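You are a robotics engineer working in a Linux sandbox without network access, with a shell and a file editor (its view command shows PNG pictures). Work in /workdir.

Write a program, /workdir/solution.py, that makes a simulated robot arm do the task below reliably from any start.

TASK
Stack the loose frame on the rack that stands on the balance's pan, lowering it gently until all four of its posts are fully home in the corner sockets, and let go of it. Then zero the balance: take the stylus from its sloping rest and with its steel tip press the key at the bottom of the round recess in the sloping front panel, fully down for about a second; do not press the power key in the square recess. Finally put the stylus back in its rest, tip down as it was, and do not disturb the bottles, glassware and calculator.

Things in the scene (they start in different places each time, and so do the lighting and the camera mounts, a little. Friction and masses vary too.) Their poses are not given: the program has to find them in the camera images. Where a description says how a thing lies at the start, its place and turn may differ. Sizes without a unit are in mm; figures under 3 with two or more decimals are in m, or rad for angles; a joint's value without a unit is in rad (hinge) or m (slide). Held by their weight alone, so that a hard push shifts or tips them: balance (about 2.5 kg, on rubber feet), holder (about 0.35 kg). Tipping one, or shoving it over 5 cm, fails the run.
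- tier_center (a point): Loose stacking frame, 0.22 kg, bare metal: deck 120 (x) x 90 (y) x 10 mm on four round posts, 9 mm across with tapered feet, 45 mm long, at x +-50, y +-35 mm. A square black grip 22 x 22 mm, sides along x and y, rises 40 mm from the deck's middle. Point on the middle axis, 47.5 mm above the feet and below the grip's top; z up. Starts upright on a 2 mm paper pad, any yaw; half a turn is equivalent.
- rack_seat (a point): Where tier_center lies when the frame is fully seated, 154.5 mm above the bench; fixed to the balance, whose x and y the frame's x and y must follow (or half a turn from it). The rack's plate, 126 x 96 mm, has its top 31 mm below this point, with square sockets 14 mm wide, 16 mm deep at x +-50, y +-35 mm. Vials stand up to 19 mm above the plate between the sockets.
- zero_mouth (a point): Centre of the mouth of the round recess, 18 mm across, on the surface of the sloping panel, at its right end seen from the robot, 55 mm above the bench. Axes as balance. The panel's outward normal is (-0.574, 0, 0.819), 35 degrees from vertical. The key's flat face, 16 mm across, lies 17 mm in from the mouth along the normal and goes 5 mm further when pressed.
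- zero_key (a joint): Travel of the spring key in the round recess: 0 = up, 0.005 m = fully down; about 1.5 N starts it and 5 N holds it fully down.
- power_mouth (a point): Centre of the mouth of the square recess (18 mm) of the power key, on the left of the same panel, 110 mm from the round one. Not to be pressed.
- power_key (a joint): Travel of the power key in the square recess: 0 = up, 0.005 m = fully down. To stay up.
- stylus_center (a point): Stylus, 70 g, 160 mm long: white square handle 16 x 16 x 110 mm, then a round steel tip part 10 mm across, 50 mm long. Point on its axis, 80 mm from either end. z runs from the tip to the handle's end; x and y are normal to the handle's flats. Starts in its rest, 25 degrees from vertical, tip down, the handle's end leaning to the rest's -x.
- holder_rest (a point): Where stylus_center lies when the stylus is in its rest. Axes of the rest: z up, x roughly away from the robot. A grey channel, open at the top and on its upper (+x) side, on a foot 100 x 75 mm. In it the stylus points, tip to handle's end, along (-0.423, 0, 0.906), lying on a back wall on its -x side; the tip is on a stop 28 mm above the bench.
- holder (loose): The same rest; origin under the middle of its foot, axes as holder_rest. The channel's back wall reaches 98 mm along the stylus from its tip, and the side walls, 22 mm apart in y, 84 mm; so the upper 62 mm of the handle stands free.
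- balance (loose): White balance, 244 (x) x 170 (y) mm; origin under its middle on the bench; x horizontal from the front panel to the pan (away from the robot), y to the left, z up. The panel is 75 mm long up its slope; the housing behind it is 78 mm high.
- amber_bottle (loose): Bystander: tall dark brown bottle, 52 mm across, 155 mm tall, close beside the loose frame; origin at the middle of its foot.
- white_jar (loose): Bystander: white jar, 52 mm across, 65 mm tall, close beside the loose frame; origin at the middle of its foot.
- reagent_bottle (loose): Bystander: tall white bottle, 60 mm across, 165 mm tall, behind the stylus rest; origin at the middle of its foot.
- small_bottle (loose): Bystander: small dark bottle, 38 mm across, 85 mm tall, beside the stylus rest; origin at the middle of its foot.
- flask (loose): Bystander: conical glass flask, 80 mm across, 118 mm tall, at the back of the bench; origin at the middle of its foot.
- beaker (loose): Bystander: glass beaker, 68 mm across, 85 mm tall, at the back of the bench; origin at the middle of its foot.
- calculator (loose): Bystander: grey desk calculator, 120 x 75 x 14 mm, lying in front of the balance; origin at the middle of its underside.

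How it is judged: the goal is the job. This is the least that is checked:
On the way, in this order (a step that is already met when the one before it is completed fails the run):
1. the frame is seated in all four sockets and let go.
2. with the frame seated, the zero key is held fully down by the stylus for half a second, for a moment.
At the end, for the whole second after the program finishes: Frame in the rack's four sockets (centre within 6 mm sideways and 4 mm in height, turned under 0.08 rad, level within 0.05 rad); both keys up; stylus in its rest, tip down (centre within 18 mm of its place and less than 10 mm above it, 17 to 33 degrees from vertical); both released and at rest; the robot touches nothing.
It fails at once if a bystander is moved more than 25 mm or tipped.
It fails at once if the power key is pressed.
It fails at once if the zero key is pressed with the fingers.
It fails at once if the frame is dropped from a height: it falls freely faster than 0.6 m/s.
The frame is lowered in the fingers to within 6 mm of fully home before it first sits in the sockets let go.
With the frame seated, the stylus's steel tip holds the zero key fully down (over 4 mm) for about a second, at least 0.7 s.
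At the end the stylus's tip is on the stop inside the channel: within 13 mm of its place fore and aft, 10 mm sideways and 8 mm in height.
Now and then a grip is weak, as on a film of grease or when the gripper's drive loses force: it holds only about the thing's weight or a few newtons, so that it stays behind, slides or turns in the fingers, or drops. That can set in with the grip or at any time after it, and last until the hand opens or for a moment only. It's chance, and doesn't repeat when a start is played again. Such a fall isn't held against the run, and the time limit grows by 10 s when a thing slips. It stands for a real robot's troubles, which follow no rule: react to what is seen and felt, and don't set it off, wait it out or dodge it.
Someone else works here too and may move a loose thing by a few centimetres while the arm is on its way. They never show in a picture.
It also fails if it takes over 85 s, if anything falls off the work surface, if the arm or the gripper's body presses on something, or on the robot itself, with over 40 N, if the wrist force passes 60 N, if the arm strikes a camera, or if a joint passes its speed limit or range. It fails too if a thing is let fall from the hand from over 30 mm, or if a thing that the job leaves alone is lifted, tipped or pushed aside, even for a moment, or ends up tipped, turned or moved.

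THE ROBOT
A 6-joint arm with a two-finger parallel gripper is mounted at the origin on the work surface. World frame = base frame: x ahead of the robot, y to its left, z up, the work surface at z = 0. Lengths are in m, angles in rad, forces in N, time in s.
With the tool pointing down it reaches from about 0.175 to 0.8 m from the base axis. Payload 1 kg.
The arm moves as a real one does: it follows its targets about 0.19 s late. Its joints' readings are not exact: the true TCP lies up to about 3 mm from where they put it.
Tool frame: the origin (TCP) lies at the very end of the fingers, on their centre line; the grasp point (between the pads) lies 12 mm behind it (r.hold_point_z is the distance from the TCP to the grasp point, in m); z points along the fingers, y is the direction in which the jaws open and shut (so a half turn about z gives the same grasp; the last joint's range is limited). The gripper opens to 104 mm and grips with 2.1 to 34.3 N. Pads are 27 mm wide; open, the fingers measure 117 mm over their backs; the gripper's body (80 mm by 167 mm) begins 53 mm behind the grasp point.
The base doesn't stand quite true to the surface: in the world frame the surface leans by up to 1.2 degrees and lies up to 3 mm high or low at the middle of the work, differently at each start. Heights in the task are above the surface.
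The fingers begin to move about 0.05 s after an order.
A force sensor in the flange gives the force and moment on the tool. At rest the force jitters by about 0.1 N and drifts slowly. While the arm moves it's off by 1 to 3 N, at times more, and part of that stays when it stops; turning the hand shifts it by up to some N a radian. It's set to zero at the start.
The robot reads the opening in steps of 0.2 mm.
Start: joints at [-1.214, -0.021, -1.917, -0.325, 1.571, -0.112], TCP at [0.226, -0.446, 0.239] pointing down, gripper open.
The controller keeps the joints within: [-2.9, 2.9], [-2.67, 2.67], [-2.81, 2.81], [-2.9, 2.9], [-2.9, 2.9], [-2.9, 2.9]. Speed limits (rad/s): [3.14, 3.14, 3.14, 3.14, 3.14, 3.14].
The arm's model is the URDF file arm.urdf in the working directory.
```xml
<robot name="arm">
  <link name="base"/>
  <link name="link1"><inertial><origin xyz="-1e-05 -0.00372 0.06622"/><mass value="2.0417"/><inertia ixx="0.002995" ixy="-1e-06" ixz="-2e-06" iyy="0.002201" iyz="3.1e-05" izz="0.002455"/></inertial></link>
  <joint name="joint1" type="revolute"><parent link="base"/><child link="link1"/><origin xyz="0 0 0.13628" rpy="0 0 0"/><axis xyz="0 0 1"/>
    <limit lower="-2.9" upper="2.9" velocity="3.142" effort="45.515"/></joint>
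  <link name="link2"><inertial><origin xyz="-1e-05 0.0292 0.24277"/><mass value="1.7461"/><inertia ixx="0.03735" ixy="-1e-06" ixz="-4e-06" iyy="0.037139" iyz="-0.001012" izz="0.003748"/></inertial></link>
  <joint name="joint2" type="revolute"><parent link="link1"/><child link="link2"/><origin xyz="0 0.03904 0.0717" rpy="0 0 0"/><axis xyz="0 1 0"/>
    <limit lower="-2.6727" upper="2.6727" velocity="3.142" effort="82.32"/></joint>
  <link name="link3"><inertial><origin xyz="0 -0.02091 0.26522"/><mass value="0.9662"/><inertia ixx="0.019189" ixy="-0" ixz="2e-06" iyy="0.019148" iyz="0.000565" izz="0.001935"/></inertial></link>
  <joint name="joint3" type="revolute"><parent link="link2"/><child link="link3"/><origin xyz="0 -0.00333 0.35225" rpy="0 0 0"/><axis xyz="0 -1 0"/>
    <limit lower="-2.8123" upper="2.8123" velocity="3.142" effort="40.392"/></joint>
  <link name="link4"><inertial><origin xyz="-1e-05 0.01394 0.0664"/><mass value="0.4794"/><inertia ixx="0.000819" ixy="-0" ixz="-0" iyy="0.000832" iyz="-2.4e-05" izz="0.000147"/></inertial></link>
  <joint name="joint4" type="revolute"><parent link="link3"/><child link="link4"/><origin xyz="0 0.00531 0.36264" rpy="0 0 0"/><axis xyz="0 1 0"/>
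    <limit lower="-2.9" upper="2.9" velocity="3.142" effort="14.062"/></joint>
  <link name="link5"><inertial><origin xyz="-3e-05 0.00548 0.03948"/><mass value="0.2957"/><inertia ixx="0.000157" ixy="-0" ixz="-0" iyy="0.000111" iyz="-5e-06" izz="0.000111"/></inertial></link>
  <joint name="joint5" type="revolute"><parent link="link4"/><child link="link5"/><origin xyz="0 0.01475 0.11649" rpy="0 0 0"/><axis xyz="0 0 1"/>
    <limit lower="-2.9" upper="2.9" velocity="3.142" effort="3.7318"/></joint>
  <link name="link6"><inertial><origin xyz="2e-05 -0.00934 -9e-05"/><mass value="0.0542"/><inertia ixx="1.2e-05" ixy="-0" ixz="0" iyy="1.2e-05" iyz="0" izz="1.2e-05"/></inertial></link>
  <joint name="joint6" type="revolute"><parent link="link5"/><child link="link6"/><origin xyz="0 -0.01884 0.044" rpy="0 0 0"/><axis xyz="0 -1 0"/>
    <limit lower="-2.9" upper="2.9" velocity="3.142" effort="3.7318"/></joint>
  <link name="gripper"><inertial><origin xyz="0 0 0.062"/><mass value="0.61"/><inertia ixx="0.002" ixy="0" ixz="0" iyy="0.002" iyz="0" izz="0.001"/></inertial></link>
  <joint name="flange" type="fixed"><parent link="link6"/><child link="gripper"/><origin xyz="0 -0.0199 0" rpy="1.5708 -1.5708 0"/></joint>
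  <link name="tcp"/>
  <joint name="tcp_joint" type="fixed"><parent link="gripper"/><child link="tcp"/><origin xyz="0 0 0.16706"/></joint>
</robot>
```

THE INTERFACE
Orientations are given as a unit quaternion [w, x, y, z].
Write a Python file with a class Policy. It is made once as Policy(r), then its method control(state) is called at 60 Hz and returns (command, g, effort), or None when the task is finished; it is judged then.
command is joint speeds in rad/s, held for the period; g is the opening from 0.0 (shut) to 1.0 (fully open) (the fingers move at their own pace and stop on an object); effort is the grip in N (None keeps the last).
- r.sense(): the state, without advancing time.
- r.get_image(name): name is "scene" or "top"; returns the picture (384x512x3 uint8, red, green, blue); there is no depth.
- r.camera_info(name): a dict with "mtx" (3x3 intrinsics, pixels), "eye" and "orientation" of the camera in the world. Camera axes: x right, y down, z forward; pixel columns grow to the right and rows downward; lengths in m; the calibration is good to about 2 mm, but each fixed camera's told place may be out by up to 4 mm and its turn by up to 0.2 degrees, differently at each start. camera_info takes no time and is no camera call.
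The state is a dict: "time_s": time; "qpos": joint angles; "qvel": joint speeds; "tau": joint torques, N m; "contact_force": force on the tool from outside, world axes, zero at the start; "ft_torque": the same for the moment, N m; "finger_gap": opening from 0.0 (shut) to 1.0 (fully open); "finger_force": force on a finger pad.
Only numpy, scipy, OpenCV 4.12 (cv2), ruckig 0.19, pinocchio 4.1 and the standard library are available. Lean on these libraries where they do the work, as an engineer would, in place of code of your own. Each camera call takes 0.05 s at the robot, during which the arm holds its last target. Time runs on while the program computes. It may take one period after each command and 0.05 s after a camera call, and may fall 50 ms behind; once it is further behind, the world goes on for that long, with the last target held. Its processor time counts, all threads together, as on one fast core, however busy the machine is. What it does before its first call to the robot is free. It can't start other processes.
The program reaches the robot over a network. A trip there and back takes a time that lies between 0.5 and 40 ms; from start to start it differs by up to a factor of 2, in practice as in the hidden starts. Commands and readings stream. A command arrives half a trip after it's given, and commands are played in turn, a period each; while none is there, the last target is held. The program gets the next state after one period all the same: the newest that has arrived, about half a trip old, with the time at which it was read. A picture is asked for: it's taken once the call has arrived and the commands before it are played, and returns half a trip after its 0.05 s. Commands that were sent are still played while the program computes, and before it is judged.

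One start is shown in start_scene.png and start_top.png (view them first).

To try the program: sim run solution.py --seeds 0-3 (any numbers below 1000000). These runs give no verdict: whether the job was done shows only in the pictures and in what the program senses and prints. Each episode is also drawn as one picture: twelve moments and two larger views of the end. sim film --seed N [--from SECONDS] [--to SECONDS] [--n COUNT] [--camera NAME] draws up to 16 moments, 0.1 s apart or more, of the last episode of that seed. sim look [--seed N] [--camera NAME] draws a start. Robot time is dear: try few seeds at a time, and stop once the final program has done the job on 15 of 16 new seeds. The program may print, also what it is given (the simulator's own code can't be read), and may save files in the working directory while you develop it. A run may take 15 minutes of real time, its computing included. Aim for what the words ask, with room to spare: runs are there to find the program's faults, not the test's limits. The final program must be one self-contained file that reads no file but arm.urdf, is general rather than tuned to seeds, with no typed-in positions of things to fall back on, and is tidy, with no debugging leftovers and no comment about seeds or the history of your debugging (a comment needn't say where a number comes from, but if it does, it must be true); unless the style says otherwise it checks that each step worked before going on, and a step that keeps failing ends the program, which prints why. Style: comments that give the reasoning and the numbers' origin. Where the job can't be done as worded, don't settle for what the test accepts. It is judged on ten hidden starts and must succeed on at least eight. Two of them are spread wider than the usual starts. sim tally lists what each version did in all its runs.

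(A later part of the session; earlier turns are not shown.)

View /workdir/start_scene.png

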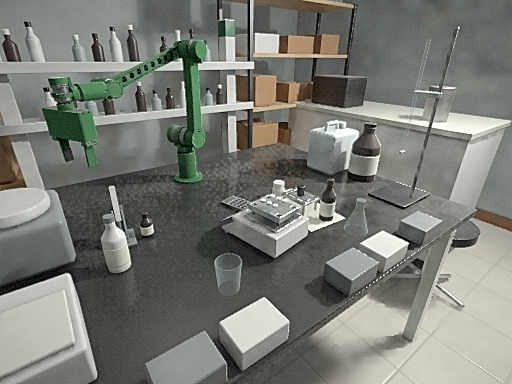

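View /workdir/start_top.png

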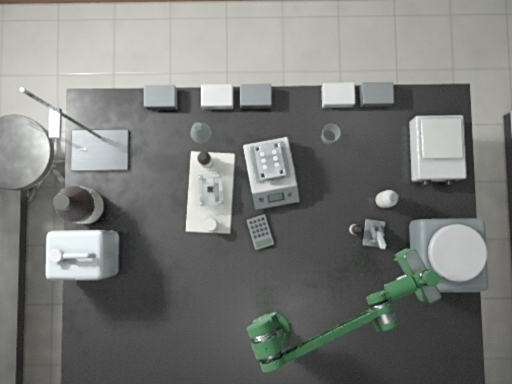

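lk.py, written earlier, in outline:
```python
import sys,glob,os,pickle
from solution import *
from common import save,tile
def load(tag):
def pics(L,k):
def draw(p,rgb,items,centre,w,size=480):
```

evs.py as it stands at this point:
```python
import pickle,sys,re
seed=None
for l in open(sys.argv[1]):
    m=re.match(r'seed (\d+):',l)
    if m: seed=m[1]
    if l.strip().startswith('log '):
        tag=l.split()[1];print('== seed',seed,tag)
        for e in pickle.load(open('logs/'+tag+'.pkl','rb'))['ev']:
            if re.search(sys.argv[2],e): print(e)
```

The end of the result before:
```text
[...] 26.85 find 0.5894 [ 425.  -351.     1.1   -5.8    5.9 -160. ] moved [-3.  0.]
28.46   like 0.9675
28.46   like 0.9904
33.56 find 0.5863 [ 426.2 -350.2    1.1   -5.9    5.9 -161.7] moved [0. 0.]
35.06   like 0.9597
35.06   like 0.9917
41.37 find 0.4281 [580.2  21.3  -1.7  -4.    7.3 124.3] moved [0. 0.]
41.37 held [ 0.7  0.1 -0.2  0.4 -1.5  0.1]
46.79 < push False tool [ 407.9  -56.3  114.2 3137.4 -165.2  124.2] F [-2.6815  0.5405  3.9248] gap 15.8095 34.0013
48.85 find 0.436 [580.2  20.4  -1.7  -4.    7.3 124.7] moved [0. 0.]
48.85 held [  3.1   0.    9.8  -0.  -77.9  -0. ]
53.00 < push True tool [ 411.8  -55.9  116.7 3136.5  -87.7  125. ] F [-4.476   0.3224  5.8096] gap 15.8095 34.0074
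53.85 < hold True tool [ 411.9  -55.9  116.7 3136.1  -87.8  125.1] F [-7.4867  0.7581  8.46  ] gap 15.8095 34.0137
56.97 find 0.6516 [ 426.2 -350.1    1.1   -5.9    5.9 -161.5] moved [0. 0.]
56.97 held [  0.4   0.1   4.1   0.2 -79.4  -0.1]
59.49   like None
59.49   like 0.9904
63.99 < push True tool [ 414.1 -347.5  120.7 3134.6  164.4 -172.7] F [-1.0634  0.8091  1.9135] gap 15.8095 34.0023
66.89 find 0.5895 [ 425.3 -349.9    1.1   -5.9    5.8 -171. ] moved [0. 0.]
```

```bash
cd /workdir; cat > lk2.py <<'E'
from lk import *
out=[]
for tag in sys.argv[2:]:
    L=load(tag)
    for f in L['fits']:
        if sys.argv[1] in f[1] and f[1][0]==sys.argv[1]:
            k=f[0];P=pics(L,k);it=[(globals()[n],T) for n,T in zip(f[1],f[2])]
            for p,n in zip(P,('top','scene')):
                im=draw(p,L['looks'][k]['im'][n],it,A.tool[:3,3]+[.03,0,-.04],32,320);cv2.putText(im,'%s %.1f'%(tag,L['looks'][k]['st']['time_s']),(3,15),0,.5,(255,255,0));out.append(im)
save('a.png',tile(out,6))
E
python3 lk2.py STYLUS 0.3221 0.3596 0.3463 0.4005 0.3808; python3 evs.py out.txt 'fit STYLUS'
```

View /workdir/a.png

```text
== seed 1 0.36800.0178
27.88 fit STYLUS [ 428.4  -53.7  109.8   -0.5 -590.9  199.5] q[0.8  0.72] BALANCE [586.8  35.1  -4.1  -0.2  20.3 200.2] q[0.93 0.81]
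36.39 fit STYLUS [ 326.8  114.5  195.2    0.1 -436.2  336.9] q[0.65 0.8 ] REST [406.9 206.6  -0.8  -3.4  19.6  26.2] q[0.87 0.32]
== seed 2 0.33970.0074
35.36 fit STYLUS [ 413.8  -39.6  112.8   14.1 -607.4 -187.2] q[0.78 0.51] BALANCE [ 594.4  -15.5   -2.3   12.1    2.1 -179.8] q[0.96 0.86]
44.02 fit STYLUS [ 299.   241.1  194.5    0.2 -432.5  678.8] q[0.12 0.53] REST [ 365.4  425.6    6.4   12.2    2.6 -266.8] q[0.9  0.36]
== seed 3 0.32210.0058
32.35 fit STYLUS [ 388.7   41.9  115.4   -2.6 -781.8   40.4] q[0.72 0.44] BALANCE [553.8 103.2  -2.9  -1.4 -11.1  38. ] q[0.92 0.82]
36.61 fit STYLUS [ 383.6   41.1  109.6   -2.  -662.6   37.5] q[0.49 0.46] BALANCE [553.6 103.2  -2.2  -1.4 -11.2  37.8] q[0.93 0.81]
40.93 fit STYLUS [ 390.5   41.5  115.5   -2.2 -740.7   37.6] q[0.1  0.43] BALANCE [553.6 103.3  -2.1  -1.4 -11.2  37.3] q[0.93 0.83]
45.12 fit STYLUS [  419.6    43.    135.3    -3.3 -1101.8    39. ] q[0.26 0.34] BALANCE [553.6 103.2  -2.1  -1.4 -11.1  38.8] q[0.95 0.82]
52.27 fit STYLUS [330.9  40.  100.2  -1.9 -60.7  40.6] q[0.   0.59] BALANCE [553.8 103.2  -2.1  -1.5 -11.2  40.4] q[0.95 0.82]
== seed 4 0.35960.0096
27.57 fit STYLUS [ 429.3   48.8  127.8   -4.3 -641.  -184.2] q[0.79 0.27] BALANCE [ 607.3   69.6   -1.8   -5.     9.6 -188.7] q[0.93 0.87]
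31.29 fit STYLUS [ 413.7   52.1   94.9   -4.1 -480.5 -185.2] q[0.64 0.62] BALANCE [ 606.9   69.8   -0.1   -5.     9.5 -187.9] q[0.9  0.85]
39.43 fit STYLUS [285.  190.9 198.3   1.6 122.8 589.6] q[0.01 0.51] REST [437.3 402.6   3.4  -2.9   9.5 -23. ] q[0.91 0.42]
== seed 5 0.3463-0.0041
28.16 fit STYLUS [ 442.4   26.9  112.5   15.1 -688.8 -104.6] q[0.78 0.72] BALANCE [615.3  66.6  -2.7  12.2   4.3 -94.4] q[0.92 0.84]
36.98 fit STYLUS [ 380.6 -141.8  204.4    1.5 -679.7 -358.1] q[0.26 0.8 ] REST [ 494.1 -248.9   -2.9   11.9    5.1 -195.6] q[0.84 0.43]
== seed 6 0.4005-0.0048
28.27 fit STYLUS [ 453.3  -77.7  145.8    5.8 -882.6  -58.1] q[0.49 0.3 ] BALANCE [615.6 -31.5   0.9   3.2   8.  -53.3] q[0.92 0.63]
35.54 fit STYLUS [ 444.3  -78.3  125.2    5.1 -761.6  -58.3] q[0.13 0.12] BALANCE [615.6 -30.9   0.3   3.2   7.9 -52.8] q[0.93 0.64]
36.01 fit STYLUS [  479.    -80.3   122.6     7.  -1081.9   -61.3] q[0.15 0.16] BALANCE [615.7 -31.3   0.3   3.1   8.  -53. ] q[0.93 0.66]
36.49 fit STYLUS [  479.5   -80.3   128.9     7.2 -1081.9   -61.1] q[0.11 0.17] BALANCE [615.6 -31.3   0.3   3.2   8.  -52.7] q[0.94 0.64]
36.98 fit STYLUS [ 442.3  -78.3  128.8    4.7 -722.8  -58. ] q[0.11 0.1 ] BALANCE [615.6 -31.    0.1   3.2   8.  -53.3] q[0.93 0.63]
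== seed 7 0.3165-0.0231
27.92 fit STYLUS [ 526.8   50.6  118.    14.3 -616.  -127.8] q[0.74 0.64] BALANCE [ 705.4   85.1    4.7   11.9   -5.2 -121. ] q[0.95 0.71]
36.14 fit STYLUS [ 427.1  217.1  196.    -0.3 -394.8  470.8] q[0.   0.74] REST [ 575.5  375.6    6.2   12.5   -5.1 -152. ] q[0.91 0.28]
== seed 8 0.38080.0289
41.37 fit STYLUS [ 417.5  -53.9  111.3   -4.4 -604.9  126.4] q[0.77 0.52] BALANCE [580.2  20.4  -3.   -4.2   7.9 124.7] q[0.94 0.76]
48.85 fit STYLUS [ 413.6  -55.2  120.5   -4.4 -680.4  126.7] q[0.8  0.66] BALANCE [580.2  20.4  -3.   -4.2   7.9 124.9] q[0.94 0.77]
56.97 fit STYLUS [ 339.7 -184.   209.6    1.1 -595.4 -498.9] q[0.33 0.77] REST [ 425.4 -349.9    3.4   -5.9    5.7 -171. ] q[0.89 0.39]
```

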